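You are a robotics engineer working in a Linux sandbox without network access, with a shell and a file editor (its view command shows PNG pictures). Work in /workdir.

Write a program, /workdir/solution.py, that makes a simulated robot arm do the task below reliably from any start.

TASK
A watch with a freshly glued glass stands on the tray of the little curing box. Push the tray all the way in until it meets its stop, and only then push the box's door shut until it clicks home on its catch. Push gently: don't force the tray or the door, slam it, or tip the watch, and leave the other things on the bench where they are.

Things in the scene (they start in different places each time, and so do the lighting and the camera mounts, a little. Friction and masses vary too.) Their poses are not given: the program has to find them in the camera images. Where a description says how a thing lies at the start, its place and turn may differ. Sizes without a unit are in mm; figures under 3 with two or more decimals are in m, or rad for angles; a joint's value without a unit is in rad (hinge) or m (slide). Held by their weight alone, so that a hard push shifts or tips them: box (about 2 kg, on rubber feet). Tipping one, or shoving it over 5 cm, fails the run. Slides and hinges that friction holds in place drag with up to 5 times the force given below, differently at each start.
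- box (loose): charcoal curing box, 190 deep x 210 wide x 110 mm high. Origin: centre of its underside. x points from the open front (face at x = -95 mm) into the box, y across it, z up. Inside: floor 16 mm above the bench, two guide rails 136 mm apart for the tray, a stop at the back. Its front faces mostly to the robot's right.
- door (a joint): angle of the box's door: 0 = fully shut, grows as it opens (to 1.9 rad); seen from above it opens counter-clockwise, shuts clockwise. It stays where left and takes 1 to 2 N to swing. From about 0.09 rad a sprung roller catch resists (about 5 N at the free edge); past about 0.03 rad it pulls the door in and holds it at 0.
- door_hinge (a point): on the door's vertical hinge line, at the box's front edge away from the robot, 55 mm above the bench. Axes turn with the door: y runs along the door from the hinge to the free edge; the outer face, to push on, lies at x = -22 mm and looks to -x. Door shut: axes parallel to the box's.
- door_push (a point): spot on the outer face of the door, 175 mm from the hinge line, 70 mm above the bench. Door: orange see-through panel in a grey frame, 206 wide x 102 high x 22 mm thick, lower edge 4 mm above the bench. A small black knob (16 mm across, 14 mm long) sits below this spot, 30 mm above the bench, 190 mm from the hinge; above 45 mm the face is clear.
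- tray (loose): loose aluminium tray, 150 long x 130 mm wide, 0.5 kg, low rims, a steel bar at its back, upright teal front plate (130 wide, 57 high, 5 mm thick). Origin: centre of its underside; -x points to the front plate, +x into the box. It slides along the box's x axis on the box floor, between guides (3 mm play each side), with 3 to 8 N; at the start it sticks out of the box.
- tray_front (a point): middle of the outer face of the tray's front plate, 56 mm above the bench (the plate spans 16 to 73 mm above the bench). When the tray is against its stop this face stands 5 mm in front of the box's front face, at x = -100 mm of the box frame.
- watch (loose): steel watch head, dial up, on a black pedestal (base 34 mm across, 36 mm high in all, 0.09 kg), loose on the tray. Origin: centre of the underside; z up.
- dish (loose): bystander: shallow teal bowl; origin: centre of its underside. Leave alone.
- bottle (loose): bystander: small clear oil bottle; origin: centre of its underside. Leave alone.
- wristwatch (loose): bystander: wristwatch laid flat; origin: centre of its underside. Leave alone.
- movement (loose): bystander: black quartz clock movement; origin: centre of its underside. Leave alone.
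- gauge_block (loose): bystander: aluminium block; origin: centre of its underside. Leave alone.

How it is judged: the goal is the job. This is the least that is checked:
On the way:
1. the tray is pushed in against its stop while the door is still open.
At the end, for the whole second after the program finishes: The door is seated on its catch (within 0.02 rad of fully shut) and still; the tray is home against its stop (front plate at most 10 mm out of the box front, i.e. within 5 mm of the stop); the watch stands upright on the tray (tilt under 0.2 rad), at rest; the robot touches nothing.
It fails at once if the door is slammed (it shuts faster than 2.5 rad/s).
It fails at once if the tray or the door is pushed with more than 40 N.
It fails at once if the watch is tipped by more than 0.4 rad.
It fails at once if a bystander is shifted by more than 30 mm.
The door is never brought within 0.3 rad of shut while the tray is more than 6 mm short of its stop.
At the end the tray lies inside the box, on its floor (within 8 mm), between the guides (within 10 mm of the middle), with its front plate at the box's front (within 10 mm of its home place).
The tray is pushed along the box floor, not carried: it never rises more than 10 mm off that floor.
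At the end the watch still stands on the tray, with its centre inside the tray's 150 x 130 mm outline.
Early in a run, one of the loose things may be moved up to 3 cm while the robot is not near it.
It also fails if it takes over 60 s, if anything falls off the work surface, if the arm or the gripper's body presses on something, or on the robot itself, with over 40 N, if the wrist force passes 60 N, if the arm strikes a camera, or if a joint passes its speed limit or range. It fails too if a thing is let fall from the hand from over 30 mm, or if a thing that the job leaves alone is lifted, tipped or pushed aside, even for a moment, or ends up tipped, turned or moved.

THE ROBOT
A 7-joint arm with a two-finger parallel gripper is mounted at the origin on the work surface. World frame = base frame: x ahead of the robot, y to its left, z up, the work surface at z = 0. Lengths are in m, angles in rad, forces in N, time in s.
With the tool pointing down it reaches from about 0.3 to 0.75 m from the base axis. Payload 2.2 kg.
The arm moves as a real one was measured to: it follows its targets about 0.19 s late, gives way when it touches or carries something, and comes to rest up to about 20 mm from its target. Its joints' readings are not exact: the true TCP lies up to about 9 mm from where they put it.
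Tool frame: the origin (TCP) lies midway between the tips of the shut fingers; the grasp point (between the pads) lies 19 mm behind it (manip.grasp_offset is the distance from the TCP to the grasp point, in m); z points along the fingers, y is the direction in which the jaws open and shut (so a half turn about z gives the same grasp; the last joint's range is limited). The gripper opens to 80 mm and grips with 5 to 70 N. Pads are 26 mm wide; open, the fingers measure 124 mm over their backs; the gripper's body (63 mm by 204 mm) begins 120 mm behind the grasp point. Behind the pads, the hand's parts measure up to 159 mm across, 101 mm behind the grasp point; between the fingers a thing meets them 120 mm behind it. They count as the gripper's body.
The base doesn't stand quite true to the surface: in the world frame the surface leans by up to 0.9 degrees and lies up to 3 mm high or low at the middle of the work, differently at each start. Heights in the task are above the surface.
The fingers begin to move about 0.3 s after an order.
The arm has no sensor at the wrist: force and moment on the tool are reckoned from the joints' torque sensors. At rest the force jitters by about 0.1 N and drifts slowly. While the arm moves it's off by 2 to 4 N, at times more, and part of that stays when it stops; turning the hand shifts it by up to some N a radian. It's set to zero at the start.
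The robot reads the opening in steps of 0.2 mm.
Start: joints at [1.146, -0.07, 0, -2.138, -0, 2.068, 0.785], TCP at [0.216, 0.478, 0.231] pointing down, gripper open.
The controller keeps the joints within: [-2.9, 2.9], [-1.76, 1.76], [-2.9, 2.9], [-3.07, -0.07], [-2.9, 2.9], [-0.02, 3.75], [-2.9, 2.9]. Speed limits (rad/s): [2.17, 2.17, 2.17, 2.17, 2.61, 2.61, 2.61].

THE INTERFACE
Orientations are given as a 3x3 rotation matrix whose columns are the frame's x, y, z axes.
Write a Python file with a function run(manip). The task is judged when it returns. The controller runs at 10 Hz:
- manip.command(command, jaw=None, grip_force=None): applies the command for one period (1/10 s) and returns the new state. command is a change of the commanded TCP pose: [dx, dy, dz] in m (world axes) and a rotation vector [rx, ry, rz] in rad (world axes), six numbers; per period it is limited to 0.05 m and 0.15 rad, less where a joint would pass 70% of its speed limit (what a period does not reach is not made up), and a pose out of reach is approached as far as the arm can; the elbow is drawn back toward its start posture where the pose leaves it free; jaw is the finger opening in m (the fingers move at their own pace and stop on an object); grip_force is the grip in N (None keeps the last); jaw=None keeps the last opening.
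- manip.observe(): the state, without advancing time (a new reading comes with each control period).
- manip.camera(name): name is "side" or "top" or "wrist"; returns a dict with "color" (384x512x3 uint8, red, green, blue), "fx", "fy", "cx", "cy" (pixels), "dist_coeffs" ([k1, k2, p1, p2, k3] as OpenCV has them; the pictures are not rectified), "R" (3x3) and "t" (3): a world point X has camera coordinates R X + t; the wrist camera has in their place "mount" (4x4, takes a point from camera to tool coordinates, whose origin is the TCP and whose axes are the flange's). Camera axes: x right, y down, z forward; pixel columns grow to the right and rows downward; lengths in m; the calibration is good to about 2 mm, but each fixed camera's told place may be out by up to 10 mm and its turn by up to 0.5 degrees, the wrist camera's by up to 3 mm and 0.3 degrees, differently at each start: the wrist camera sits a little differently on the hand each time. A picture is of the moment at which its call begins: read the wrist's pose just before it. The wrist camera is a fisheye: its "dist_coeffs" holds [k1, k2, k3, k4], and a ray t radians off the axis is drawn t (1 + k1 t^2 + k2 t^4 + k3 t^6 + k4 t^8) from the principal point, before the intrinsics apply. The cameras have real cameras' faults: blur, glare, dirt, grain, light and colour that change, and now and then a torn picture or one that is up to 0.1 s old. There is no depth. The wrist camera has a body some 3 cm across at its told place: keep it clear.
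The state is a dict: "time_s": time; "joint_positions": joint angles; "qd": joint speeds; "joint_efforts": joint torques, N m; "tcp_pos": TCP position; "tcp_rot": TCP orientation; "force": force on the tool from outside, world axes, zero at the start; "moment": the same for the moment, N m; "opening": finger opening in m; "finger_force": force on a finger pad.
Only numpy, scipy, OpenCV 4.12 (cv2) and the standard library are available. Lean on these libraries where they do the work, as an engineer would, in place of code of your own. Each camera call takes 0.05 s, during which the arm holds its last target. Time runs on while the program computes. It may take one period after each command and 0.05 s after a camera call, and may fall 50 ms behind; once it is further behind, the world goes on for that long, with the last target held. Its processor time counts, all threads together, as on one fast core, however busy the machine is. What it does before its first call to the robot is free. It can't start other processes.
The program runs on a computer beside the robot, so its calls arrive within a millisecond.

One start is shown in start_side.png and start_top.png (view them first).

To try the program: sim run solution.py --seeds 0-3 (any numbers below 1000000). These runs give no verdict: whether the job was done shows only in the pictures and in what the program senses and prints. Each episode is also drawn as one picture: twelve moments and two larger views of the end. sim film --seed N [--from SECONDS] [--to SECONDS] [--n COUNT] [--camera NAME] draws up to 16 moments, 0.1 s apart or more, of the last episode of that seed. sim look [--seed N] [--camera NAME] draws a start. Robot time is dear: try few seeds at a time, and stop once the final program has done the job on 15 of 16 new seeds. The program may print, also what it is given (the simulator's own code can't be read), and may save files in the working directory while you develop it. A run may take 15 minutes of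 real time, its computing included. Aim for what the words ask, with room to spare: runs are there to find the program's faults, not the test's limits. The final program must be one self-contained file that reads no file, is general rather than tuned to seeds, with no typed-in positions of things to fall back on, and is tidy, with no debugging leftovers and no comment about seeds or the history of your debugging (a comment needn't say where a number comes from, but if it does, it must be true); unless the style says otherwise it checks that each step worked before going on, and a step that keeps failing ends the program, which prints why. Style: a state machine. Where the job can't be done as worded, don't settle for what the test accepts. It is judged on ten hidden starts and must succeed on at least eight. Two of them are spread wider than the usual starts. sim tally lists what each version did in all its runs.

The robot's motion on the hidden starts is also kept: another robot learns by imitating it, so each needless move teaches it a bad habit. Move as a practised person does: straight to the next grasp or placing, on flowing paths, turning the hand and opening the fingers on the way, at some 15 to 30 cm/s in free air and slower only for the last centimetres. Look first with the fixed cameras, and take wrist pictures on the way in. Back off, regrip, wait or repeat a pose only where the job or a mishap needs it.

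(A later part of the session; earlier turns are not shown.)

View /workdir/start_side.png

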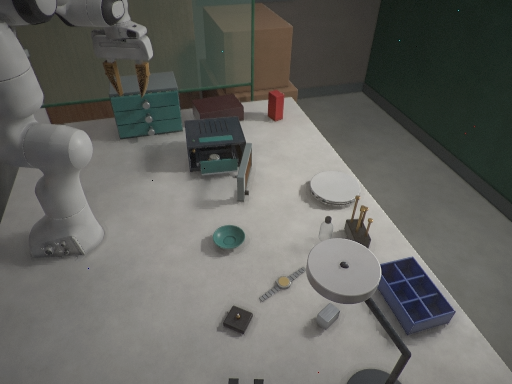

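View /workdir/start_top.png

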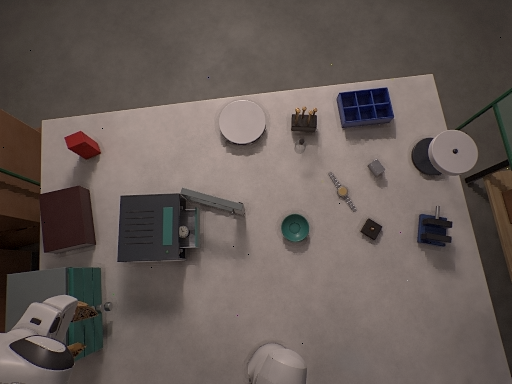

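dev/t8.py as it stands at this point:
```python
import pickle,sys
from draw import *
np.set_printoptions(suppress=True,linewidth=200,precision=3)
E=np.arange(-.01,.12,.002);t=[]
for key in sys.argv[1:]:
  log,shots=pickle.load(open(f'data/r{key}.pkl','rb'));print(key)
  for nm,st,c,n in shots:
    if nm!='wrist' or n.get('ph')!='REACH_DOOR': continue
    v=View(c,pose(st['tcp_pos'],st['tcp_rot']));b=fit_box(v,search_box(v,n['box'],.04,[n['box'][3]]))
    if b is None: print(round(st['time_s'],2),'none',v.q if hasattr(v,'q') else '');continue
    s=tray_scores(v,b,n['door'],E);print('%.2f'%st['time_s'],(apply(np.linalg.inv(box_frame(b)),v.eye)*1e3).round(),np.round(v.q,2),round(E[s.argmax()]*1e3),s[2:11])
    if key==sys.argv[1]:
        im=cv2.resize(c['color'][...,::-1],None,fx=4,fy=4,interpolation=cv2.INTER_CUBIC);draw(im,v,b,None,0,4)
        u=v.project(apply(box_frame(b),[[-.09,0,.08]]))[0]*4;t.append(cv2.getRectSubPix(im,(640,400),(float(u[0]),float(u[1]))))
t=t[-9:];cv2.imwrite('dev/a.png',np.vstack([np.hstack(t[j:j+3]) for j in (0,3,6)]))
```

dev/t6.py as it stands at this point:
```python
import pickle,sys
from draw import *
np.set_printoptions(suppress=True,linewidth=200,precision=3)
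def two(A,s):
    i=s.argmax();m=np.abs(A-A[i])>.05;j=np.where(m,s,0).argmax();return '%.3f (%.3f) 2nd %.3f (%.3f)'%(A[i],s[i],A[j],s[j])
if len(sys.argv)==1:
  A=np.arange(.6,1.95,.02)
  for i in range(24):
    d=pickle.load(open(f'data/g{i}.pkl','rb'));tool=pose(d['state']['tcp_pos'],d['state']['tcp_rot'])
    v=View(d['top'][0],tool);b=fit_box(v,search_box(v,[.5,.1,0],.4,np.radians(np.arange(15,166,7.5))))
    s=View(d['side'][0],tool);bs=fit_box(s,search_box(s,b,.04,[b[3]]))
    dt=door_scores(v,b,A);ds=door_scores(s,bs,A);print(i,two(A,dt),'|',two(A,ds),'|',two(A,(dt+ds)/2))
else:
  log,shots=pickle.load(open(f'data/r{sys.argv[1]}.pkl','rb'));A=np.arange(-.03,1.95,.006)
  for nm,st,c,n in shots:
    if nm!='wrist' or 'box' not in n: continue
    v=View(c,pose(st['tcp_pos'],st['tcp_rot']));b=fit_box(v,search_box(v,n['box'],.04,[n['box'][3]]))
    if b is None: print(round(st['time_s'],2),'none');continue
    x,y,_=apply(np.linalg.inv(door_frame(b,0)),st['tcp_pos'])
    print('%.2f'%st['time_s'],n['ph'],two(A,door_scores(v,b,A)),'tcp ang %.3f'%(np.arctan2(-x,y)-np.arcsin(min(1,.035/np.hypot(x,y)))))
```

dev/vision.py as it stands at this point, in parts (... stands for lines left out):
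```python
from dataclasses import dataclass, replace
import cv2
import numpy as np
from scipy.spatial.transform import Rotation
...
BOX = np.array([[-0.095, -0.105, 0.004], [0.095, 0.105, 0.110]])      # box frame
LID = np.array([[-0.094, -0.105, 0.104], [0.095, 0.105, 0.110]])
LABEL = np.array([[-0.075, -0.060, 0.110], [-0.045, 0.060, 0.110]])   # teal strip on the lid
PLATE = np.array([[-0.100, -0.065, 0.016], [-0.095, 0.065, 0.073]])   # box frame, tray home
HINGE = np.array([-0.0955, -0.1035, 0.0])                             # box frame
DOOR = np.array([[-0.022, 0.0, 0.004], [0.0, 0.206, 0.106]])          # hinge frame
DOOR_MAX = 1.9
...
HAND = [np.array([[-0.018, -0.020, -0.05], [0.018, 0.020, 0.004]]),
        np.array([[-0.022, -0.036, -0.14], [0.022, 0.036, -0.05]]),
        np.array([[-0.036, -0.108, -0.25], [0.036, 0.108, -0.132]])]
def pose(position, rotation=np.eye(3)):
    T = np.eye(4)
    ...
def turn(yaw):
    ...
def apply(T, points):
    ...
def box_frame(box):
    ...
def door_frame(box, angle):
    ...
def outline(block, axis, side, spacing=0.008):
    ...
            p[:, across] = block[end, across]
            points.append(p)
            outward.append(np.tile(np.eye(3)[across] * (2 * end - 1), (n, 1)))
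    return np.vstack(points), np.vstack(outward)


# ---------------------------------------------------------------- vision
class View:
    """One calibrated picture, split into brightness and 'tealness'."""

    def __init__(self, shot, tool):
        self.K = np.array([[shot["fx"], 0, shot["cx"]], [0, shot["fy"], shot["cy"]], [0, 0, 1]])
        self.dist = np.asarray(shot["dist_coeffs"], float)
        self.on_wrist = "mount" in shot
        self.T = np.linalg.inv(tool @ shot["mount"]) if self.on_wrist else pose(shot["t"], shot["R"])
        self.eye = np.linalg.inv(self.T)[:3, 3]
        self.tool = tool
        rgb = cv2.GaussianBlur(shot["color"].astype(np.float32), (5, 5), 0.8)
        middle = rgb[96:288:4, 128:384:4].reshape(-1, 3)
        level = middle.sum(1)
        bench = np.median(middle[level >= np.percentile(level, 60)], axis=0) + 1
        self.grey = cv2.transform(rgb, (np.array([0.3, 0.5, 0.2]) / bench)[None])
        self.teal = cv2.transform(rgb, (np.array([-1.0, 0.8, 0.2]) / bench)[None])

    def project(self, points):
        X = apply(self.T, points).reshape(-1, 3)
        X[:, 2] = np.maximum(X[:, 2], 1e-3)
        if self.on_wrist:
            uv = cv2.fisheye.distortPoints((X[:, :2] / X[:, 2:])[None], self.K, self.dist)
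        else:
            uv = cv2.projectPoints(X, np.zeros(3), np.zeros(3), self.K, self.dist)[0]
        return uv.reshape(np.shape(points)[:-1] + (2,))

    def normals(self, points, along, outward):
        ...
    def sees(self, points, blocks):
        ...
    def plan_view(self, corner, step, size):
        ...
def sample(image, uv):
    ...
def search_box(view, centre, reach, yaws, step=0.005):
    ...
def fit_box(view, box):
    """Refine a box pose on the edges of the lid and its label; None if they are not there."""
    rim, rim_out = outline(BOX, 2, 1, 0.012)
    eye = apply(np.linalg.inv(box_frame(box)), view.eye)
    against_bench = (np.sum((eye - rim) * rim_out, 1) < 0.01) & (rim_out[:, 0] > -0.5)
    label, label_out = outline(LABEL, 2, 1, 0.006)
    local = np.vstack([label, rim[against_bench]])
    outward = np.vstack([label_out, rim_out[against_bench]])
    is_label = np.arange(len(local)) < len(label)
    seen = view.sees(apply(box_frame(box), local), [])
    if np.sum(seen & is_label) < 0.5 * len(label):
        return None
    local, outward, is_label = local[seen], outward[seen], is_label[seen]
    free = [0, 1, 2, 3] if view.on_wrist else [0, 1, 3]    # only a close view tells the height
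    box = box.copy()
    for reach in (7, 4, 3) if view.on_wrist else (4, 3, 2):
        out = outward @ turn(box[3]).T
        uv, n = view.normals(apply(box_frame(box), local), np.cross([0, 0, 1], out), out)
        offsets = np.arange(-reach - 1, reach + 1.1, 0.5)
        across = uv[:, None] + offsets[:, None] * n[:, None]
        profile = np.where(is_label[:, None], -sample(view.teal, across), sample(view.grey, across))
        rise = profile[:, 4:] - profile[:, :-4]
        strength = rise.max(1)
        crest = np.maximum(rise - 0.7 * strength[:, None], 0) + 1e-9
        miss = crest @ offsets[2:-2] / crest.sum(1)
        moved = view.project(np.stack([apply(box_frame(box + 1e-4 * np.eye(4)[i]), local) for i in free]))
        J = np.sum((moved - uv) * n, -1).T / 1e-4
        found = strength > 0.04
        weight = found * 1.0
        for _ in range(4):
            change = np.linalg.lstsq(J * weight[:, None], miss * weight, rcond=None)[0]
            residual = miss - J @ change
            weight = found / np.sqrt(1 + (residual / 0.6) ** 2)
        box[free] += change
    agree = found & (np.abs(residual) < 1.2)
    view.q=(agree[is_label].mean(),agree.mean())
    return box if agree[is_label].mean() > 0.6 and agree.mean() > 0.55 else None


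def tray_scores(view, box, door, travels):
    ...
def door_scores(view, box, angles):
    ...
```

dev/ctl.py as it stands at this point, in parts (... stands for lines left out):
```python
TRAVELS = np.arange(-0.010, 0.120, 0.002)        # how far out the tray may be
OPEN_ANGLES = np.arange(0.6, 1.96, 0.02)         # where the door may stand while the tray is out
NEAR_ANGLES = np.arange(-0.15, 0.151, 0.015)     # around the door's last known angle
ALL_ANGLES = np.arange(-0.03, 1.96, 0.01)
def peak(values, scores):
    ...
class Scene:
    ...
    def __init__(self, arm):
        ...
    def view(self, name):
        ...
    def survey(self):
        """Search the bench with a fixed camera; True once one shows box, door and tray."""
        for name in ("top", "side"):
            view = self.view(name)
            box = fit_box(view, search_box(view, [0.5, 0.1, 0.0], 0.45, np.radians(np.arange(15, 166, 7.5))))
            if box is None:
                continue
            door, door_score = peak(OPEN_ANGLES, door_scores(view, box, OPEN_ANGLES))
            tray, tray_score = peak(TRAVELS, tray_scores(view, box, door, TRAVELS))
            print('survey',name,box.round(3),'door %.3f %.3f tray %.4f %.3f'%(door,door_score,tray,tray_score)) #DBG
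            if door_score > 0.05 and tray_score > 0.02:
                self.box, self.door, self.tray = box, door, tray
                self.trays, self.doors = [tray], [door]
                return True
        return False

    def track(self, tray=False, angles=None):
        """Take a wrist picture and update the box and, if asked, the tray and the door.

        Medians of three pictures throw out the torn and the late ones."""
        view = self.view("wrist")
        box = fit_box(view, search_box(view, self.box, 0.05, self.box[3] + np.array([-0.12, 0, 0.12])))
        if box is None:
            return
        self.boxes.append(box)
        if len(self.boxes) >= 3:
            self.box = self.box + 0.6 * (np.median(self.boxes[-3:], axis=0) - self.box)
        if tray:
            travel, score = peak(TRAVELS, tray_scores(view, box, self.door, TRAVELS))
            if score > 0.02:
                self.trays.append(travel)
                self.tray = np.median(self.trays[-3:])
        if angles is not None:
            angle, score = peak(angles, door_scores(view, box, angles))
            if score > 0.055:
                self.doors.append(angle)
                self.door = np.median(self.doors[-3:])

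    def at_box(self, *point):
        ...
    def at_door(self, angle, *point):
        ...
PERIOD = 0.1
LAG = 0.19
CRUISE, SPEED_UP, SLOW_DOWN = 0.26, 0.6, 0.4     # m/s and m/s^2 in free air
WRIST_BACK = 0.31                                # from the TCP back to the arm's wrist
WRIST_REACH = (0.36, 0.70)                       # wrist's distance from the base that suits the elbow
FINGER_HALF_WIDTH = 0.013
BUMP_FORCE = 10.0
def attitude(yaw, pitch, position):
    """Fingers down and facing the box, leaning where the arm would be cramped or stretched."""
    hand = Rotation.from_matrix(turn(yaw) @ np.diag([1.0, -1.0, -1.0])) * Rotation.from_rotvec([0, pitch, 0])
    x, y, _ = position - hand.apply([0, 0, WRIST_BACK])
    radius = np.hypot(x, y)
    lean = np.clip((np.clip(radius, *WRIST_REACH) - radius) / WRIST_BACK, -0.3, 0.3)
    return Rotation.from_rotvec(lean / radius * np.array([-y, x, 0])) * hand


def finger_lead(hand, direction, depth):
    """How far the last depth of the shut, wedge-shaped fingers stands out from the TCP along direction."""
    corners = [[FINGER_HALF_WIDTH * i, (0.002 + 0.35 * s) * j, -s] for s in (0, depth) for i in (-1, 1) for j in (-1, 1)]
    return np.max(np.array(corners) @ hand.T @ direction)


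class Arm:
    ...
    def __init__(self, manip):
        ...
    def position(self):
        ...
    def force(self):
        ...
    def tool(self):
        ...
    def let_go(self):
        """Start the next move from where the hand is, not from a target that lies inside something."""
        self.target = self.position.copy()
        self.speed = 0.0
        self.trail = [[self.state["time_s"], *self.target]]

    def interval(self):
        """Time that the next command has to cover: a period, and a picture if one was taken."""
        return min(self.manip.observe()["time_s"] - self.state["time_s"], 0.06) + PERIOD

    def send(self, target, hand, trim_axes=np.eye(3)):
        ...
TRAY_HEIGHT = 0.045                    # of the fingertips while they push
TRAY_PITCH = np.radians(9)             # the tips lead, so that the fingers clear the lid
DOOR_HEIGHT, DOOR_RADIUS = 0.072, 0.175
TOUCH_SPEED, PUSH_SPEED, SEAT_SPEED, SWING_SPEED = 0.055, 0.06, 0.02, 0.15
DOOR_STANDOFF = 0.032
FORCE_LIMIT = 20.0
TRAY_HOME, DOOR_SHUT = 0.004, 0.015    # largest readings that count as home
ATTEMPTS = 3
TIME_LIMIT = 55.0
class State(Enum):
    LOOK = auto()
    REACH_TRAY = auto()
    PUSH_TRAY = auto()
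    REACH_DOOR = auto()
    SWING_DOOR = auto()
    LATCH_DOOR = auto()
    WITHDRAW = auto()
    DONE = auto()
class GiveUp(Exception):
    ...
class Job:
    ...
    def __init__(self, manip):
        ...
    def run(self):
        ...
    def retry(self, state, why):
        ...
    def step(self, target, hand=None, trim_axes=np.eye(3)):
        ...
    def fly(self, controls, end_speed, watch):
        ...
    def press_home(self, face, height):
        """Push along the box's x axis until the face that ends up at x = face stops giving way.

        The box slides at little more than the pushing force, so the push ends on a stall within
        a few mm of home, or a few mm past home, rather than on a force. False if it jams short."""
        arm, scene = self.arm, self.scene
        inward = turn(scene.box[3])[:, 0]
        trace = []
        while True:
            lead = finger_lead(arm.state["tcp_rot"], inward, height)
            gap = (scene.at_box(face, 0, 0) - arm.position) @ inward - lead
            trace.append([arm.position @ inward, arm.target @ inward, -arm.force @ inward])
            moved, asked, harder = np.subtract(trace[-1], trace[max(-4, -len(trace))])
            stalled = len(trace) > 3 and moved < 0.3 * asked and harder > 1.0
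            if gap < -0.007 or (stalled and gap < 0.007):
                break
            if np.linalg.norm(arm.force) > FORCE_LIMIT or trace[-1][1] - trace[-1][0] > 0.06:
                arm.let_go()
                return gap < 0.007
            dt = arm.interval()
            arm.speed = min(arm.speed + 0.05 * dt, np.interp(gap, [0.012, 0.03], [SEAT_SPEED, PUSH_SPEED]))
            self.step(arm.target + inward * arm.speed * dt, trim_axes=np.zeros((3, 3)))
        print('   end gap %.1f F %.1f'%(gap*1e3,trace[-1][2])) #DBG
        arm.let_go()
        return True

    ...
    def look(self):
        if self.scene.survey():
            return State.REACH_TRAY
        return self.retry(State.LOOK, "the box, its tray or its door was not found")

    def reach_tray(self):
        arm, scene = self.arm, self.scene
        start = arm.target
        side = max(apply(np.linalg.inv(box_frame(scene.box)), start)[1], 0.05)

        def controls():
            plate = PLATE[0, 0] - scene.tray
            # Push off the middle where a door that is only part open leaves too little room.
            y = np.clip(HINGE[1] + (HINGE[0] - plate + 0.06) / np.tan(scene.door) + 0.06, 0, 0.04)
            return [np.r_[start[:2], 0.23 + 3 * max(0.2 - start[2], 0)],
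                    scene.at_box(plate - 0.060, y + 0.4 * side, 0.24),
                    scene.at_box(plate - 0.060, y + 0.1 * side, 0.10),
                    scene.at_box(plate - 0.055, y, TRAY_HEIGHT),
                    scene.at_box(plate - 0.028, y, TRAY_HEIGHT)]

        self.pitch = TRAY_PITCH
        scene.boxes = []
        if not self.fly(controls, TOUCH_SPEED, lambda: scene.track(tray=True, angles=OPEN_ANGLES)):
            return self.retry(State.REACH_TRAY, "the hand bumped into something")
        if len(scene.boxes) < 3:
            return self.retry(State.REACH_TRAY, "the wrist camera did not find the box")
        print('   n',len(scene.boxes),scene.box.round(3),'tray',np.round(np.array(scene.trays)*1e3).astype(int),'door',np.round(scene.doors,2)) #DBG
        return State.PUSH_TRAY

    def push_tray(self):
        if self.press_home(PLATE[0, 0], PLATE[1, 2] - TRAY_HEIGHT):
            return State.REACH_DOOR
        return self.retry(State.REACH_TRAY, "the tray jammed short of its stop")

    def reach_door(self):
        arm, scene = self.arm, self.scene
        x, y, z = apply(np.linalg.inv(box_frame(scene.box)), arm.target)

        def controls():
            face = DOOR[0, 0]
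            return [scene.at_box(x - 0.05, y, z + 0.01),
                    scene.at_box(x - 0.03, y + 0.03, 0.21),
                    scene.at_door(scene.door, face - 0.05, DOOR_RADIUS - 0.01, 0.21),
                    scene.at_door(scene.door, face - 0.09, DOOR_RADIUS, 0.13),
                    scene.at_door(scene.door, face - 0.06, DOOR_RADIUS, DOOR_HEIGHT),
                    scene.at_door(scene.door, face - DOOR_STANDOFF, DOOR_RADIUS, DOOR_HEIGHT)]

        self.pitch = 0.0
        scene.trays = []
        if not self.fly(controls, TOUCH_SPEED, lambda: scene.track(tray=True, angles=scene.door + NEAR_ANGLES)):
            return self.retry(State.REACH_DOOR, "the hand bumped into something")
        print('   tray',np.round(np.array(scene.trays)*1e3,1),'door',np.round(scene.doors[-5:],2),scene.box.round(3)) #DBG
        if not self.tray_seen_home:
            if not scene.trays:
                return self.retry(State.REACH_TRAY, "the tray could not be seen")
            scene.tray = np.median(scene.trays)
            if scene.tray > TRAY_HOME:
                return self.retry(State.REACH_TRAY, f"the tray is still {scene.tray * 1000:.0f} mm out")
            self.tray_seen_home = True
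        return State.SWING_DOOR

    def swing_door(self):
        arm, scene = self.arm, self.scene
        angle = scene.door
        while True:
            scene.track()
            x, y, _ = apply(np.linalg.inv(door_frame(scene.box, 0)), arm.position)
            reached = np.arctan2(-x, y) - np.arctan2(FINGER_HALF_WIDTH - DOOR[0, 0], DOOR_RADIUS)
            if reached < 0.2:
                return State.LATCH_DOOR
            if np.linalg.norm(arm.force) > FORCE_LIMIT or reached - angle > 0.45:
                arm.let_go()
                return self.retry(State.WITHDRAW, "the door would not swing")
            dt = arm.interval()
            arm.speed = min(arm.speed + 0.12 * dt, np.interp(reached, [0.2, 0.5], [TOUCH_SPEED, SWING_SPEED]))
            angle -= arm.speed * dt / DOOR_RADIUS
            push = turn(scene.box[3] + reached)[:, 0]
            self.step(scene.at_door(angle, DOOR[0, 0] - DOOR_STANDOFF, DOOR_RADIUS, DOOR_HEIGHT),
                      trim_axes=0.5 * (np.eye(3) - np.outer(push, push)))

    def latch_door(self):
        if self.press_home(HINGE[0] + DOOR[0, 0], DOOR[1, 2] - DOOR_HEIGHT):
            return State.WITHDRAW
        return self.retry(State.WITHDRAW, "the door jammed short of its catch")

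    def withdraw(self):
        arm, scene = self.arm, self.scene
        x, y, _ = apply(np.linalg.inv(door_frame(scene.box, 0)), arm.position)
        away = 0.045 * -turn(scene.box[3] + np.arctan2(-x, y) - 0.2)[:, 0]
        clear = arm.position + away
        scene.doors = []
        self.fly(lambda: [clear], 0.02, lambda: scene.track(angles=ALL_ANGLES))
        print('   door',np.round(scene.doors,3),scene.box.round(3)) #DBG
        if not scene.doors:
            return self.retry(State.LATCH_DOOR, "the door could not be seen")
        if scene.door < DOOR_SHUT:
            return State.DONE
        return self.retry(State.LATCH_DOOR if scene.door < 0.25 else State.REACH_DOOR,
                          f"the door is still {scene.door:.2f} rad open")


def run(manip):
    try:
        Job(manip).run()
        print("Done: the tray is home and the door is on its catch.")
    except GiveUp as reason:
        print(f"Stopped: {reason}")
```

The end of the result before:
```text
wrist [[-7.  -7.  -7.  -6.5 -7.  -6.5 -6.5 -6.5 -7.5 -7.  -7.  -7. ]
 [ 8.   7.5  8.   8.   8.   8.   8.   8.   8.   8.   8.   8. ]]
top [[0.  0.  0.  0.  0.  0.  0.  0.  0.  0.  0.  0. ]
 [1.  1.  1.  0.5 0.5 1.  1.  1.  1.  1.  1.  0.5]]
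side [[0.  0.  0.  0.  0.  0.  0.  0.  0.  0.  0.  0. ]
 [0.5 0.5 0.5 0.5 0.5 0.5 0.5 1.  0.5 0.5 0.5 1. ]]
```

```bash
cd /workdir; python3 - <<'E'
s=open('dev/vision.py').read()
a='''        middle = rgb['''
s=s.replace(a,'''        if self.on_wrist:
            for channel, scale in FRINGES:
                zoom = cv2.getRotationMatrix2D((255.5, 191.5), 0, scale)
                rgb[..., channel] = cv2.warpAffine(rgb[..., channel], zoom, (512, 384))
'''+a)
s=s.replace("class View:","FRINGES = ((0, 0.993), (2, 1.008))    # zoom that lays the fisheye's red and blue over its green\n\n\nclass View:")
open('dev/vision.py','w').write(s)
E
python3 dev/t8.py 6109 16046 17257 38764;python3 dev/t6.py 17257 | grep -v SWING
```

```text
6109
4.55 [-61. -13. 231.] [0.98 0.98] 8 [0.    0.    0.    0.    0.    0.    0.    0.001 0.001]
4.70 [-60. -13. 230.] [0.98 0.98] 8 [ 0.     0.     0.     0.     0.     0.     0.002  0.002 -0.001]
4.85 [-67. -16. 230.] [0.96 0.95] 4 [0.    0.    0.    0.    0.    0.003 0.001 0.001 0.   ]
5.00 [-81. -22. 236.] [0.98 0.96] 2 [ 0.     0.     0.    -0.002  0.007  0.006  0.002 -0.001  0.003]
5.15 [-93. -27. 259.] [0.98 0.98] 2 [ 0.    -0.012 -0.007  0.012  0.03   0.019 -0.003 -0.02  -0.02 ]
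5.30 [-105.  -38.  296.] [1. 1.] 2 [-0.012 -0.007  0.009  0.02   0.022  0.009 -0.004 -0.014 -0.01 ]
5.45 [-121.  -55.  329.] [1. 1.] 2 [-0.001  0.002  0.007  0.02   0.025  0.018  0.004 -0.01  -0.018]
5.60 [-139.  -76.  352.] [1. 1.] 2 [ 0.    -0.003  0.003  0.018  0.027  0.022  0.009 -0.002 -0.009]
5.75 [-158. -103.  361.] [1. 1.] 2 [ 0.003  0.007  0.015  0.022  0.023  0.018  0.008 -0.002 -0.008]
5.90 [-181. -133.  352.] [0.98 0.99] 4 [ 0.008  0.013  0.015  0.019  0.025  0.027  0.019  0.005 -0.003]
6.05 [-197. -152.  318.] [1. 1.] 4 [ 0.006  0.01   0.016  0.026  0.037  0.038  0.023  0.005 -0.005]
6.20 [-205. -157.  279.] [1. 1.] 2 [ 0.007  0.005  0.009  0.027  0.045  0.042  0.022  0.003 -0.007]
16046
4.05 [-61.  -7. 235.] [1.   0.87] 4 [0.    0.    0.    0.    0.    0.007 0.003 0.    0.001]
4.20 [-61.  -7. 235.] [1.   0.85] 4 [ 0.     0.     0.     0.     0.     0.005  0.003  0.    -0.001]
4.35 [-66. -13. 234.] [0.94 0.85] 4 [ 0.     0.     0.     0.     0.     0.015  0.002  0.    -0.   ]
4.50 [-75. -19. 239.] [0.98 0.87] 2 [ 0.     0.     0.     0.004  0.015  0.005 -0.001 -0.     0.002]
4.65 [-85. -24. 261.] [1.   0.88] 2 [ 0.     0.    -0.009  0.018  0.021  0.011  0.016 -0.01  -0.032]
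4.80 [-100.  -32.  295.] [1.   0.92] 2 [-0.022 -0.02   0.001  0.037  0.048  0.011 -0.023 -0.027 -0.017]
4.95 [-121.  -47.  326.] [1.   0.95] 0 [-0.002  0.011  0.028  0.047  0.042  0.013 -0.012 -0.023 -0.018]
5.10 [-145.  -69.  346.] [1.   0.96] 0 [ 0.006  0.016  0.037  0.05   0.041  0.016 -0.006 -0.014 -0.016]
5.25 [-171.  -92.  350.] [1.   0.91] 0 [ 0.008  0.02   0.035  0.047  0.044  0.023  0.    -0.012 -0.012]
5.40 [-196. -112.  338.] [1.   0.87] 2 [ 0.008  0.018  0.033  0.048  0.05   0.036  0.015 -0.002 -0.01 ]
5.55 [-213. -124.  311.] [1.   0.98] 2 [ 0.007  0.013  0.029  0.054  0.063  0.045  0.016 -0.007 -0.014]
5.70 [-215. -125.  281.] [1. 1.] 2 [ 0.009  0.014  0.028  0.052  0.067  0.052  0.02  -0.007 -0.015]
17257
4.60 [-60. -11. 233.] [1.   0.93] 8 [ 0.     0.     0.     0.     0.     0.    -0.001  0.001 -0.   ]
4.75 [-59. -11. 233.] [1.   0.93] 8 [ 0.     0.     0.     0.     0.     0.    -0.001  0.001  0.   ]
4.90 [-66. -15. 233.] [1.   0.92] 22 [ 0.     0.     0.     0.     0.    -0.008  0.001  0.     0.   ]
5.05 [-78. -22. 238.] [1.   0.92] 2 [ 0.     0.     0.     0.008  0.008  0.002 -0.    -0.001 -0.004]
5.20 [-90. -28. 259.] [1.   0.93] 2 [ 0.    -0.025 -0.     0.03   0.05   0.024 -0.02  -0.039 -0.021]
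5.35 [-103.  -38.  295.] [1.   0.97] 0 [-0.041 -0.017  0.029  0.07   0.056  0.002 -0.032 -0.025 -0.01 ]
5.50 [-120.  -54.  327.] [1. 1.] 0 [-0.003  0.02   0.053  0.085  0.065  0.017 -0.014 -0.03  -0.026]
5.65 [-140.  -75.  349.] [1. 1.] 0 [ 0.008  0.025  0.063  0.09   0.075  0.037  0.006 -0.015 -0.028]
5.80 [-161. -100.  357.] [1.   0.99] 0 [ 0.005  0.035  0.07   0.092  0.084  0.051  0.017 -0.005 -0.018]
5.95 [-183. -126.  345.] [1.   0.92] 0 [ 0.015  0.041  0.069  0.09   0.086  0.058  0.025  0.001 -0.011]
6.10 [-199. -143.  311.] [1. 1.] 0 [ 0.02   0.042  0.069  0.089  0.083  0.054  0.024  0.003 -0.008]
6.25 [-207. -149.  275.] [0.98 0.98] 0 [ 0.019  0.048  0.077  0.09   0.079  0.047  0.017  0.001 -0.006]
38764
3.70 [-59.  -8. 237.] [1.   0.81] 6 [ 0.     0.     0.     0.     0.     0.     0.002  0.001 -0.   ]
3.85 [-58.  -8. 236.] [1.   0.83] 6 [0.    0.    0.    0.    0.    0.    0.001 0.001 0.   ]
4.00 [-61. -12. 235.] [1.   0.86] 4 [ 0.     0.     0.     0.     0.     0.002  0.001 -0.    -0.   ]
4.15 [-67. -18. 241.] [1.  0.8] 2 [ 0.     0.     0.     0.     0.006  0.002  0.    -0.    -0.   ]
4.30 [-76. -23. 264.] [1.   0.83] 2 [ 0.     0.     0.     0.007  0.008  0.003  0.001  0.    -0.007]
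4.45 [-91. -36. 299.] [1.  0.9] 2 [ 0.    -0.006 -0.002  0.009  0.019  0.011 -0.004 -0.015 -0.014]
4.60 [-111.  -57.  326.] [1.   0.87] 0 [-0.009 -0.001  0.012  0.025  0.023  0.006 -0.01  -0.013 -0.007]
4.75 [-133.  -84.  342.] [1.   0.87] 0 [-0.002  0.008  0.024  0.035  0.029  0.012 -0.005 -0.014 -0.016]
4.90 [-155. -115.  345.] [1.   0.83] 0 [ 0.006  0.016  0.029  0.036  0.03   0.014 -0.001 -0.008 -0.01 ]
5.05 [-178. -141.  337.] [1.   0.76] 0 [ 0.01   0.021  0.033  0.04   0.033  0.015  0.    -0.007 -0.009]
5.20 [-195. -162.  317.] [1.   0.92] 0 [ 0.01   0.017  0.028  0.038  0.036  0.022  0.007 -0.003 -0.006]
5.35 [-203. -166.  288.] [1.   0.95] 0 [ 0.01   0.018  0.034  0.046  0.04   0.022  0.005 -0.005 -0.008]
0.20 REACH_TRAY 0.006 (0.093) 2nd 1.302 (0.070) tcp ang -0.510
0.35 REACH_TRAY -0.000 (0.092) 2nd 1.668 (0.066) tcp ang -0.510
0.50 REACH_TRAY -0.000 (0.088) 2nd 1.326 (0.080) tcp ang -0.491
0.65 REACH_TRAY 0.012 (0.097) 2nd 1.314 (0.088) tcp ang -0.464
0.80 REACH_TRAY 0.018 (0.098) 2nd 1.332 (0.080) tcp ang -0.424
0.95 REACH_TRAY 0.024 (0.086) 2nd 1.326 (0.081) tcp ang -0.368
1.10 REACH_TRAY 1.326 (0.090) 2nd 1.788 (0.085) tcp ang -0.301
1.25 REACH_TRAY 1.326 (0.090) 2nd 1.806 (0.082) tcp ang -0.225
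1.40 REACH_TRAY 1.326 (0.090) 2nd 1.380 (0.078) tcp ang -0.141
1.55 REACH_TRAY 1.332 (0.096) 2nd 1.278 (0.069) tcp ang -0.042
1.70 REACH_TRAY 1.332 (0.105) 2nd 1.278 (0.067) tcp ang 0.068
1.85 REACH_TRAY 1.338 (0.104) 2nd 1.848 (0.061) tcp ang 0.170
2.00 REACH_TRAY 1.338 (0.104) 2nd 0.006 (0.065) tcp ang 0.267
2.15 REACH_TRAY 1.344 (0.098) 2nd -0.006 (0.057) tcp ang 0.357
2.30 REACH_TRAY 1.350 (0.092) 2nd 0.012 (0.062) tcp ang 0.450
2.45 REACH_TRAY 1.338 (0.088) 2nd 0.012 (0.057) tcp ang 0.498
4.60 REACH_DOOR -0.000 (0.024) 2nd 1.314 (0.015) tcp ang -0.198
4.75 REACH_DOOR -0.000 (0.025) 2nd 1.308 (0.015) tcp ang -0.198
4.90 REACH_DOOR 1.392 (0.023) 2nd -0.012 (0.022) tcp ang -0.145
5.05 REACH_DOOR -0.012 (0.052) 2nd 1.332 (0.030) tcp ang 0.004
5.20 REACH_DOOR 1.350 (0.043) 2nd 0.030 (0.027) tcp ang 0.180
5.35 REACH_DOOR 1.350 (0.034) 2nd -0.006 (0.028) tcp ang 0.395
5.50 REACH_DOOR -0.000 (0.048) 2nd 0.054 (0.039) tcp ang 0.685
5.65 REACH_DOOR 0.078 (0.050) 2nd 0.006 (0.050) tcp ang 0.997
5.80 REACH_DOOR 0.012 (0.065) 2nd 1.320 (0.056) tcp ang 1.267
5.95 REACH_DOOR 0.030 (0.053) 2nd 0.114 (0.051) tcp ang 1.474
6.10 REACH_DOOR 1.338 (0.068) 2nd 0.024 (0.051) tcp ang 1.558
6.25 REACH_DOOR 1.332 (0.075) 2nd 0.006 (0.069) tcp ang 1.578
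9.50 WITHDRAW -0.012 (0.081) 2nd 0.042 (0.025) tcp ang -0.010
9.65 WITHDRAW -0.012 (0.078) 2nd 1.716 (0.024) tcp ang -0.011
9.80 WITHDRAW -0.012 (0.086) 2nd 1.662 (0.023) tcp ang 0.018
9.95 WITHDRAW -0.012 (0.079) 2nd 1.752 (0.030) tcp ang 0.121
10.20 WITHDRAW -0.000 (0.073) 2nd 1.710 (0.040) tcp ang 0.220
```

```bash
cd /workdir; cat > dev/head.py <<'E'
"""Push the curing box's tray home, then push its door shut, with the tips of the shut fingers.

A fixed camera finds the box, the tray and the door. The wrist camera keeps them up to date on
the way, and checks the tray before the door is touched and the door at the end.
Lengths are in m, angles in rad, forces in N.
"""
from collections import Counter
from enum import Enum, auto

import cv2
import numpy as np
from scipy.interpolate import BPoly
from scipy.spatial.transform import Rotation

cv2.setNumThreads(1)

# ---------------------------------------------------------------- geometry
# A block is [low corner, high corner].
BOX = np.array([[-0.095, -0.105, 0.004], [0.095, 0.105, 0.110]])      # box frame
LID = np.array([[-0.094, -0.105, 0.104], [0.095, 0.105, 0.110]])
LABEL = np.array([[-0.075, -0.060, 0.110], [-0.045, 0.060, 0.110]])   # teal strip on the lid
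PLATE = np.array([[-0.100, -0.065, 0.016], [-0.095, 0.065, 0.073]])   # tray's front, when home
HINGE = np.array([-0.0955, -0.1035, 0.0])
DOOR = np.array([[-0.022, 0.0, 0.004], [0.0, 0.206, 0.106]])          # hinge frame
FINGER_HALF_WIDTH, FINGER_TAPER = 0.013, 0.35
# Rough outline of the shut hand in the tool frame, to tell what it hides from the cameras.
HAND = [np.array([[-0.018, -0.020, -0.05], [0.018, 0.020, 0.004]]),
        np.array([[-0.022, -0.036, -0.14], [0.022, 0.036, -0.05]]),
        np.array([[-0.036, -0.108, -0.25], [0.036, 0.108, -0.132]])]


E
cat > dev/ctl.py <<'E'


# ---------------------------------------------------------------- what is known of the scene
TRAVELS = np.arange(-0.010, 0.120, 0.002)    # how far out the tray may be
OPEN_ANGLES = np.arange(0.6, 1.96, 0.02)     # where the door may stand while the tray is out
ALL_ANGLES = np.arange(-0.03, 1.96, 0.01)
TRAY_SEEN, DOOR_SEEN = 0.015, 0.045          # least scores that count as a sighting


class Reading:
    """The best of some candidate values, by a fading mean of their scores over several pictures."""

    def __init__(self, candidates, fading):
        self.candidates, self.fading = candidates, fading
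        self.total, self.weight = np.zeros(len(candidates)), 0.0
        self.value, self.score = None, 0.0

    def add(self, scores):
        self.total = self.fading * self.total + scores
        self.weight = self.fading * self.weight + 1
        i = int(np.argmax(self.total))
        self.value, self.score = self.candidates[i], self.total[i] / self.weight
        if 0 < i < len(scores) - 1:
            a, b, c = self.total[i - 1:i + 2]
            self.value += (self.candidates[1] - self.candidates[0]) * (a - c) / (2 * (a - 2 * b + c) - 1e-12)


class Scene:
    """The box's pose, how far out the tray is, and the door's angle."""

    def __init__(self, arm):
        self.arm = arm
        self.box = self.tray = self.door = None
        self.sightings = []

    def view(self, name):
        tool = self.arm.tool()
        return View(self.arm.manip.camera(name), tool)

    def survey(self):
        """Search the bench with the fixed cameras; True once one shows box, door and tray."""
        for name in ("top", "side"):
            view = self.view(name)
            box = fit_box(view, search_box(view, [0.5, 0.1, 0.0], 0.45, np.radians(np.arange(15, 166, 7.5))))
            if box is None:
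                continue
            door, tray = Reading(OPEN_ANGLES, 0.9), Reading(TRAVELS, 0.6)
            door.add(door_scores(view, box, door.candidates))
            tray.add(tray_scores(view, box, door.value, tray.candidates))
            print('survey',name,box.round(3),'door %.3f %.3f tray %.4f %.3f'%(door.value,door.score,tray.value,tray.score)) #DBG
            if door.score > DOOR_SEEN and tray.score > TRAY_SEEN:
                self.box, self.door, self.tray = box, door, tray
                return True
        return False

    def track(self, tray=False, door=False):
        """Take a wrist picture and update the box and, if asked, the tray and the door."""
        view = self.view("wrist")
        box = fit_box(view, search_box(view, self.box, 0.06, self.box[3] + np.array([-0.12, 0, 0.12])))
        if box is None:
            NOTE['miss']=NOTE.get('miss',0)+1 #DBG
            return
        self.sightings.append(box)
        if len(self.sightings) >= 3:    # the median throws out a torn or a late picture
            self.box = self.box + 0.6 * (np.median(self.sightings[-3:], axis=0) - self.box)
        if tray:
            self.tray.add(tray_scores(view, box, self.door.value, self.tray.candidates))
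        if door:
            self.door.add(door_scores(view, box, self.door.candidates))

    def in_box(self, point):
        return apply(np.linalg.inv(box_frame(self.box)), point)

    def at_box(self, *point):
        return apply(box_frame(self.box), point)

    def at_door(self, angle, standoff, radius, height):
        """The point that lies standoff in front of the door's outer face, with the door at angle."""
        return apply(door_frame(self.box, angle), [DOOR[0, 0] - standoff, radius, height])

    def door_angle_at(self, point, standoff):
        """The door's angle at which its outer face lies standoff from point."""
        x, y, _ = self.in_box(point) - HINGE
        return np.arctan2(-x, y) - np.arcsin(min((standoff - DOOR[0, 0]) / np.hypot(x, y), 1))


# ---------------------------------------------------------------- motion
PERIOD, LAG = 0.1, 0.19
WRIST_BACK = 0.31               # from the TCP back to the arm's wrist
WRIST_REACH = (0.36, 0.70)      # distances of the wrist from the base that suit the elbow


def attitude(yaw, pitch, position):
    """Fingers down and facing the box, leaning where the arm would be cramped or stretched."""
    hand = Rotation.from_matrix(turn(yaw) @ np.diag([1.0, -1.0, -1.0])) * Rotation.from_rotvec([0, pitch, 0])
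    x, y, _ = position - hand.apply([0, 0, WRIST_BACK])
    radius = np.hypot(x, y)
    lean = np.clip((np.clip(radius, *WRIST_REACH) - radius) / WRIST_BACK, -0.3, 0.3)
    return Rotation.from_rotvec(lean / radius * np.array([-y, x, 0])) * hand


def finger_lead(hand, direction, depth):
    """How far the last depth of the shut, wedge-shaped fingers stands out from the TCP along direction."""
    corners = [[FINGER_HALF_WIDTH * i, FINGER_TAPER * s * j, -s] for s in (0, depth) for i in (-1, 1) for j in (-1, 1)]
    return np.max(np.array(corners) @ hand.T @ direction)


class Arm:
    """Follows absolute targets with the fingers shut, and trims out the soft arm's steady error."""

    def __init__(self, manip):
        self.manip = manip
        self.state = manip.observe()
        self.sent = self.position.copy()
        self.hand = Rotation.from_matrix(self.state["tcp_rot"])
        self.trim = np.zeros(3)
        self.ease_off()

    @property
    def position(self):
        return self.state["tcp_pos"]

    @property
    def force(self):
        return self.state["force"]

    def tool(self):
        state = self.manip.observe()
        return pose(state["tcp_pos"], state["tcp_rot"])

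    def ease_off(self):
        """Start the next move from where the hand is, not from a target that lies inside something."""
        self.target = self.position.copy()
        self.speed = 0.0
        self.trail = [[self.state["time_s"], *self.target]]

    def interval(self):
        """Time that the next command has to cover: a period, and a picture if one was taken."""
        return min(self.manip.observe()["time_s"] - self.state["time_s"], 0.06) + PERIOD

    def send(self, target, hand, trim_axes):
        """One period toward the target; the error is trimmed only in the directions trim_axes passes."""
        move = target + self.trim - self.sent
        spin = (hand * self.hand.inv()).as_rotvec()
        move *= min(1, 0.049 / (np.linalg.norm(move) + 1e-12))
        spin *= min(1, 0.14 / (np.linalg.norm(spin) + 1e-12))
        self.state = self.manip.command(np.r_[move, spin], jaw=0.0, grip_force=20.0)
        self.sent, self.hand, self.target = self.sent + move, Rotation.from_rotvec(spin) * self.hand, target
        self.trail = self.trail[-5:] + [[self.state["time_s"], *target]]
        times, *axes = np.transpose(self.trail)
        due = np.array([np.interp(times[-1] - LAG, times, axis) for axis in axes])
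        self.trim += 0.15 * trim_axes @ (due - self.position)


# ---------------------------------------------------------------- the job
CRUISE, SPEED_UP, SLOW_DOWN = 0.26, 0.6, 0.4    # m/s and m/s^2 in free air
TOUCH_SPEED, PUSH_SPEED, SEAT_SPEED, SWING_SPEED = 0.055, 0.06, 0.02, 0.15
TRAY_HEIGHT, TRAY_PITCH = 0.045, np.radians(9)  # the tips lead, so that the fingers clear the lid
DOOR_HEIGHT, DOOR_RADIUS, DOOR_STANDOFF = 0.072, 0.175, 0.032
BUMP_FORCE, PUSH_FORCE = 10.0, 20.0             # limits in free air and while pushing
HOME_ZONE = 0.007                               # how far the hand may be out on where home is
TRAY_HOME, DOOR_SHUT = 0.004, 0.015             # largest readings that count as home
BOX_DRIFT = 0.035                               # how far the box may slide before the job is given up
ATTEMPTS, TIME_LIMIT = 3, 55.0
NO_TRIM = np.zeros((3, 3))


class State(Enum):
    LOOK = auto()
    REACH_TRAY = auto()
    PUSH_TRAY = auto()
    REACH_DOOR = auto()
    SWING_DOOR = auto()
    LATCH_DOOR = auto()
    WITHDRAW = auto()
    DONE = auto()


class GiveUp(Exception):
    pass


class Job:
    """Each state is the method of its name: it does one step, checks it and returns the next state."""

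    def __init__(self, manip):
        self.arm = Arm(manip)
        self.scene = Scene(self.arm)
        self.state = State.LOOK
        self.failures = Counter()
        self.pitch = TRAY_PITCH
        self.box_at_first_touch = None
        self.tray_home = self.door_pressed = False

    def run(self):
        try:
            while self.state is not State.DONE:
                NOTE['ph']=self.state.name; print('%.2f'%self.arm.state['time_s'],self.state.name,'missed',NOTE.get('miss',0)) #DBG
                self.state = getattr(self, self.state.name.lower())()
            print("Done: the tray is home and the door is on its catch.")
        except GiveUp as reason:
            self.arm.ease_off()
            self.arm.send(self.arm.target, self.arm.hand, NO_TRIM)
            print(f"Stopped in {self.state.name}: {reason}.")

    def retry(self, state, why):
        self.failures[self.state] += 1
        if self.failures[self.state] >= ATTEMPTS:
            raise GiveUp(f"{why}, and this step has now failed {ATTEMPTS} times")
        print(f"{self.state.name}: {why}; going to {state.name}.")
        return state

    # ------------------------------------------------------------ moves
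    def step(self, target, trim_axes, hand=None):
        box, touched = self.scene.box, self.box_at_first_touch
        if self.arm.state["time_s"] > TIME_LIMIT:
            raise GiveUp("time is up")
        if touched is not None and np.linalg.norm((box - touched)[:2]) > BOX_DRIFT:
            raise GiveUp("the box slides away when pushed")
        hand = attitude(box[3], self.pitch, target) if hand is None else hand
        NOTE.update(ref=target,box=box.copy(),door=self.scene.door.value,ext=self.scene.tray.value,Rref=hand.as_matrix()) #DBG
        self.arm.send(target, hand, trim_axes)

    def fly(self, controls, end_speed, **watch):
        """Follow a Bezier curve whose control points move with the wrist pictures; False on a bump."""
        arm, scene = self.arm, self.scene
        start, first_hand = arm.target, arm.hand
        grid = np.linspace(0, 1, 80)
        u = 0.0
        while u < 1:
            scene.track(**watch)
            path = BPoly(np.array([start, *controls()])[:, None], [0, 1])
            arc = np.r_[0, np.cumsum(np.linalg.norm(np.diff(path(grid), axis=0), axis=1))]
            done, dt = np.interp(u, grid, arc), arm.interval()
            left = max(arc[-1] - done - arm.speed * dt / 2, 0)
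            arm.speed = min(CRUISE, arm.speed + SPEED_UP * dt, np.sqrt(end_speed ** 2 + 2 * SLOW_DOWN * left))
            done += arm.speed * dt
            u = np.interp(done, arc, grid)
            share = min(done / (0.8 * arc[-1]), 1)
            to_turn = (attitude(scene.box[3], self.pitch, path(u)) * first_hand.inv()).as_rotvec()
            hand = Rotation.from_rotvec(to_turn * share ** 2 * (3 - 2 * share)) * first_hand
            under_way = np.linalg.norm(arm.position - start) > 0.015
            self.step(path(u), np.eye(3) if under_way else NO_TRIM, hand)
            if under_way and np.linalg.norm(arm.force) > BUMP_FORCE:
                arm.ease_off()
                return False
        return True

    def press_home(self, home_x, depth):
        """Push along the box's x axis, with the last depth of the fingers, a face whose home is at home_x.

        The box itself slides at little more than the pushing force, so the push does not wait for
        a set force: it ends when the hand stalls near home or has passed it. False on a jam."""
        arm, scene = self.arm, self.scene
        inward = turn(scene.box[3])[:, 0]
        trace = []
        while True:
            gap = home_x - scene.in_box(arm.position)[0] - finger_lead(arm.state["tcp_rot"], inward, depth)
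            trace = trace[-3:] + [np.array([arm.position, arm.target, -arm.force]) @ inward]
            moved, asked, harder = trace[-1] - trace[0]
            stalled = len(trace) > 3 and moved < 0.3 * asked and harder > 1.0
            strained = np.linalg.norm(arm.force) > PUSH_FORCE or (arm.target - arm.position) @ inward > 0.06
            if strained or gap < -HOME_ZONE or (stalled and gap < HOME_ZONE):
                print('   end gap %.1f F %.1f'%(gap*1e3,trace[-1][2])) #DBG
                arm.ease_off()
                return gap < HOME_ZONE
            dt = arm.interval()
            arm.speed = min(arm.speed + 0.1 * dt, np.interp(gap, [0.012, 0.03], [SEAT_SPEED, PUSH_SPEED]))
            self.step(arm.target + inward * arm.speed * dt, NO_TRIM)

    # ------------------------------------------------------------ states
    def look(self):
        if self.scene.survey():
            return State.REACH_TRAY
        return self.retry(State.LOOK, "the box, its tray or its door was not found")

    def reach_tray(self):
        """Come down in front of the tray's plate, from the side away from the door."""
        scene, start = self.scene, self.arm.target
        side = max(scene.in_box(start)[1], 0.05)

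        def controls():
            plate = PLATE[0, 0] - scene.tray.value
            # Push off the middle where a door that is only part open leaves too little room.
            y = np.clip(HINGE[1] + (HINGE[0] - plate + 0.06) / np.tan(scene.door.value) + 0.06, 0, 0.04)
            return [np.r_[start[:2], 0.23 + 3 * max(0.2 - start[2], 0)],    # from low down, straight up first
                    scene.at_box(plate - 0.060, y + 0.4 * side, 0.24),
                    scene.at_box(plate - 0.060, y + 0.1 * side, 0.10),
                    scene.at_box(plate - 0.055, y, TRAY_HEIGHT),
                    scene.at_box(plate - 0.028, y, TRAY_HEIGHT)]

        self.pitch = TRAY_PITCH
        scene.sightings = []
        if not self.fly(controls, TOUCH_SPEED, tray=True, door=True):
            return self.retry(State.REACH_TRAY, "the hand bumped into something")
        if len(scene.sightings) < 3:
            return self.retry(State.REACH_TRAY, "the wrist camera did not find the box")
        print('   n',len(scene.sightings),scene.box.round(3),'tray %.1f %.3f door %.3f %.3f'%(scene.tray.value*1e3,scene.tray.score,scene.door.value,scene.door.score)) #DBG
        return State.PUSH_TRAY

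    def push_tray(self):
        if self.box_at_first_touch is None:
            self.box_at_first_touch = self.scene.box
        if self.press_home(PLATE[0, 0], PLATE[1, 2] - TRAY_HEIGHT):
            return State.REACH_DOOR
        return self.retry(State.REACH_TRAY, "the tray jammed short of its stop")

    def reach_door(self):
        """Cross over the door to its outer face, and check on the way that the tray is home."""
        scene = self.scene
        x, y, z = scene.in_box(self.arm.target)

        def controls():
            angle = scene.door.value
            return [scene.at_box(x - 0.05, y, z + 0.01),
                    scene.at_box(x - 0.03, y + 0.03, 0.21),
                    scene.at_door(angle, 0.05, DOOR_RADIUS - 0.01, 0.21),
                    scene.at_door(angle, 0.09, DOOR_RADIUS, 0.13),
                    scene.at_door(angle, 0.06, DOOR_RADIUS, DOOR_HEIGHT),
                    scene.at_door(angle, DOOR_STANDOFF, DOOR_RADIUS, DOOR_HEIGHT)]

        self.pitch = 0.0
        if not self.tray_home:
            scene.tray = Reading(TRAVELS, 0.85, scene.tray.value)
        if not self.fly(controls, TOUCH_SPEED, tray=not self.tray_home, door=True):
            return self.retry(State.REACH_DOOR, "the hand bumped into something")
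        print('   ',scene.box.round(3),'tray %.1f %.3f door %.3f %.3f'%(scene.tray.value*1e3,scene.tray.score,scene.door.value,scene.door.score)) #DBG
        if scene.tray.score < 0.5 * TRAY_SEEN:
            return self.retry(State.REACH_TRAY, "the tray could not be seen")
        if scene.tray.value > TRAY_HOME:
            return self.retry(State.REACH_TRAY, f"the tray is still {scene.tray.value * 1000:.0f} mm out")
        self.tray_home = True
        return State.SWING_DOOR

    def swing_door(self):
        """Sweep round the hinge until the door is close to its catch."""
        arm, scene = self.arm, self.scene
        self.door_pressed = False
        angle = scene.door_angle_at(arm.target, DOOR_STANDOFF)
        while True:
            reached = scene.door_angle_at(arm.position, FINGER_HALF_WIDTH)
            if reached < 0.2:
                return State.LATCH_DOOR
            if np.linalg.norm(arm.force) > PUSH_FORCE or reached - angle > 0.5:
                arm.ease_off()
                return self.retry(State.WITHDRAW, "the door would not swing")
            scene.track()
            dt = arm.interval()
            arm.speed = min(arm.speed + 0.12 * dt, np.interp(reached, [0.2, 0.5], [TOUCH_SPEED, SWING_SPEED]))
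            angle -= arm.speed * dt / DOOR_RADIUS
            push = turn(scene.box[3] + reached)[:, 0]
            self.step(scene.at_door(angle, DOOR_STANDOFF, DOOR_RADIUS, DOOR_HEIGHT),
                      0.5 * (np.eye(3) - np.outer(push, push)))

    def latch_door(self):
        self.door_pressed = self.press_home(HINGE[0] + DOOR[0, 0], DOOR[1, 2] - DOOR_HEIGHT)
        if self.door_pressed:
            return State.WITHDRAW
        return self.retry(State.WITHDRAW, "the door jammed short of its catch")

    def withdraw(self):
        """Draw back from the door and see where it stays."""
        scene = self.scene
        pushed_to = scene.door_angle_at(self.arm.position, FINGER_HALF_WIDTH)
        clear = self.arm.position - 0.04 * turn(scene.box[3] + pushed_to)[:, 0]
        scene.door = Reading(ALL_ANGLES, 0.9, pushed_to)
        self.fly(lambda: [clear], SEAT_SPEED, door=True)
        angle = scene.door.value
        print('   ',scene.box.round(3),'moved',((scene.box-self.box_at_first_touch)*1e3).round(),'door %.3f %.3f'%(angle,scene.door.score)) #DBG
        if scene.door.score < DOOR_SEEN:
            return self.retry(State.SWING_DOOR, "the door could not be seen")
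        if self.door_pressed and angle < DOOR_SHUT:
            return State.DONE
        return self.retry(State.SWING_DOOR if angle < pushed_to + 0.2 else State.REACH_DOOR,
                          f"the door is not on its catch (it reads {angle:.2f} rad)")


def run(manip):
    Job(manip).run()
E
python3 - <<'E'
s=open('dev/ctl.py').read()
s=s.replace("def __init__(self, candidates, fading):","def __init__(self, candidates, fading, value=None):").replace("self.value, self.score = None, 0.0","self.value, self.score = value, 0.0")
open('dev/ctl.py','w').write(s)
v=open('dev/vision.py').read()
h=open('dev/head.py').read()
v=h+v[v.index('def pose('):]
v=v.replace("    view.q=(agree[is_label].mean(),agree.mean())\n","    view.q=(agree[is_label].mean(),agree.mean()) #DBG\n")
open('dev/vision.py','w').write(v)
E
cat > dev/mk.sh <<'E'
cd /workdir
( cat dev/vision.py; echo "NOTE={}; np.set_printoptions(suppress=True)"; cat dev/ctl.py dev/rec.py ) > dev/x.py
cat dev/vision.py dev/ctl.py | grep -v '#DBG' > solution.py
E
sh dev/mk.sh; sim run dev/x.py --seeds 4-9 | grep -v drawn
```

```text
seed 4: ran (10.6 s)
  peaks (forces smoothed over 0.04 s; joint_speed as a share of its limit): {'wrist_N': 10.17, 'joint_speed': 0.33}
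  printed:
    0.00 LOOK missed 0
    survey top [0.505 0.362 0.    0.892] door 1.468 0.091 tray 0.0503 0.057
    0.00 REACH_TRAY missed 0
       n 13 [0.515 0.367 0.006 0.913] tray 52.6 0.150 door 1.453 0.094
    2.00 PUSH_TRAY missed 0
       end gap 2.5 F 4.0
    3.80 REACH_DOOR missed 0
        [0.513 0.362 0.002 0.912] tray 1.5 0.037 door 1.459 0.054
    5.60 SWING_DOOR missed 0
    7.85 LATCH_DOOR missed 0
       end gap -0.7 F 6.0
    8.55 WITHDRAW missed 0
        [0.515 0.367 0.006 0.916] moved [ 0.  0. -0.  2.] door -0.000 0.097
    Done: the tray is home and the door is on its catch.
    log 4265
seed 5: ran (10.6 s)
  peaks (forces smoothed over 0.04 s; joint_speed as a share of its limit): {'wrist_N': 7.92, 'joint_speed': 0.36}
  printed:
    0.00 LOOK missed 0
    survey top [0.614 0.346 0.    1.028] door 1.228 0.102 tray 0.0510 0.058
    0.00 REACH_TRAY missed 0
       n 15 [0.621 0.348 0.01  1.04 ] tray 51.2 0.127 door 1.208 0.102
    2.30 PUSH_TRAY missed 0
       end gap 2.0 F 6.8
    4.00 REACH_DOOR missed 0
        [0.619 0.346 0.005 1.044] tray 0.5 0.054 door 1.222 0.067
    5.80 SWING_DOOR missed 0
    7.75 LATCH_DOOR missed 0
       end gap 0.3 F 6.7
    8.55 WITHDRAW missed 0
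        [0.62  0.35  0.01  1.043] moved [-0.  2.  0.  3.] door -0.004 0.090
    Done: the tray is home and the door is on its catch.
    log 6579
seed 6: ran (10.85 s)
  peaks (forces smoothed over 0.04 s; joint_speed as a share of its limit): {'wrist_N': 8.47, 'joint_speed': 0.32}
  printed:
    0.00 LOOK missed 0
    survey top [0.495 0.382 0.    1.098] door 1.613 0.110 tray 0.0402 0.062
    0.00 REACH_TRAY missed 0
       n 14 [0.505 0.383 0.012 1.104] tray 40.9 0.102 door 1.602 0.092
    2.15 PUSH_TRAY missed 0
       end gap 0.4 F 6.8
    3.75 REACH_DOOR missed 0
        [0.504 0.378 0.009 1.106] tray 1.6 0.024 door 1.616 0.047
    5.70 SWING_DOOR missed 0
    8.10 LATCH_DOOR missed 0
       end gap -1.7 F 7.1
    8.80 WITHDRAW missed 0
        [0.506 0.385 0.012 1.105] moved [0. 2. 0. 1.] door 0.009 0.069
    Done: the tray is home and the door is on its catch.
    log 20456
seed 7: ran (10.75 s)
  peaks (forces smoothed over 0.04 s; joint_speed as a share of its limit): {'wrist_N': 7.91, 'joint_speed': 0.4}
  printed:
    0.00 LOOK missed 0
    survey top [0.606 0.276 0.    1.001] door 1.339 0.105 tray 0.0292 0.071
    0.00 REACH_TRAY missed 0
       n 16 [0.613 0.275 0.012 1.005] tray 29.3 0.138 door 1.307 0.078
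    2.45 PUSH_TRAY missed 0
       end gap -0.6 F 5.8
    3.85 REACH_DOOR missed 0
        [0.61  0.273 0.006 1.015] tray 0.8 0.031 door 1.330 0.049
    5.65 SWING_DOOR missed 0
    7.60 LATCH_DOOR missed 0
       end gap -2.9 F 8.0
    8.70 WITHDRAW missed 0
        [0.613 0.277 0.013 1.008] moved [0. 2. 0. 4.] door -0.005 0.084
    Done: the tray is home and the door is on its catch.
    log 94413
seed 8: ran (12.0 s)
  peaks (forces smoothed over 0.04 s; joint_speed as a share of its limit): {'wrist_N': 9.41, 'joint_speed': 0.45}
  printed:
    0.00 LOOK missed 0
    survey top [0.518 0.33  0.    1.36 ] door 1.572 0.104 tray 0.0492 0.061
    0.00 REACH_TRAY missed 0
       n 16 [0.521 0.333 0.004 1.367] tray 52.2 0.133 door 1.568 0.086
    2.45 PUSH_TRAY missed 0
       end gap -1.0 F 3.1
    4.35 REACH_DOOR missed 0
        [ 0.519  0.331 -0.001  1.376] tray 1.0 0.032 door 1.570 0.045
    6.30 SWING_DOOR missed 0
    8.55 LATCH_DOOR missed 0
       end gap -4.4 F 6.9
    9.95 WITHDRAW missed 0
        [0.52  0.336 0.006 1.363] moved [-1.  3.  2. -4.] door -0.002 0.097
    Done: the tray is home and the door is on its catch.
    log 25301
seed 9: ran (11.5 s)
  peaks (forces smoothed over 0.04 s; joint_speed as a share of its limit): {'wrist_N': 8.74, 'joint_speed': 0.44}
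  printed:
    0.00 LOOK missed 0
    survey top [0.553 0.316 0.    1.352] door 1.501 0.113 tray 0.0262 0.075
    0.00 REACH_TRAY missed 0
       n 16 [0.549 0.312 0.003 1.362] tray 29.0 0.123 door 1.512 0.074
    2.45 PUSH_TRAY missed 0
       end gap 0.4 F 4.9
    3.95 REACH_DOOR missed 0
        [ 0.546  0.309 -0.001  1.368] tray 0.4 0.062 door 1.516 0.043
    5.90 SWING_DOOR missed 0
    8.15 LATCH_DOOR missed 0
       end gap -4.3 F 8.5
    9.45 WITHDRAW missed 0
        [0.548 0.316 0.005 1.356] moved [-1.  4.  1. -5.] door -0.002 0.092
    Done: the tray is home and the door is on its catch.
    log 26384
6 run
```

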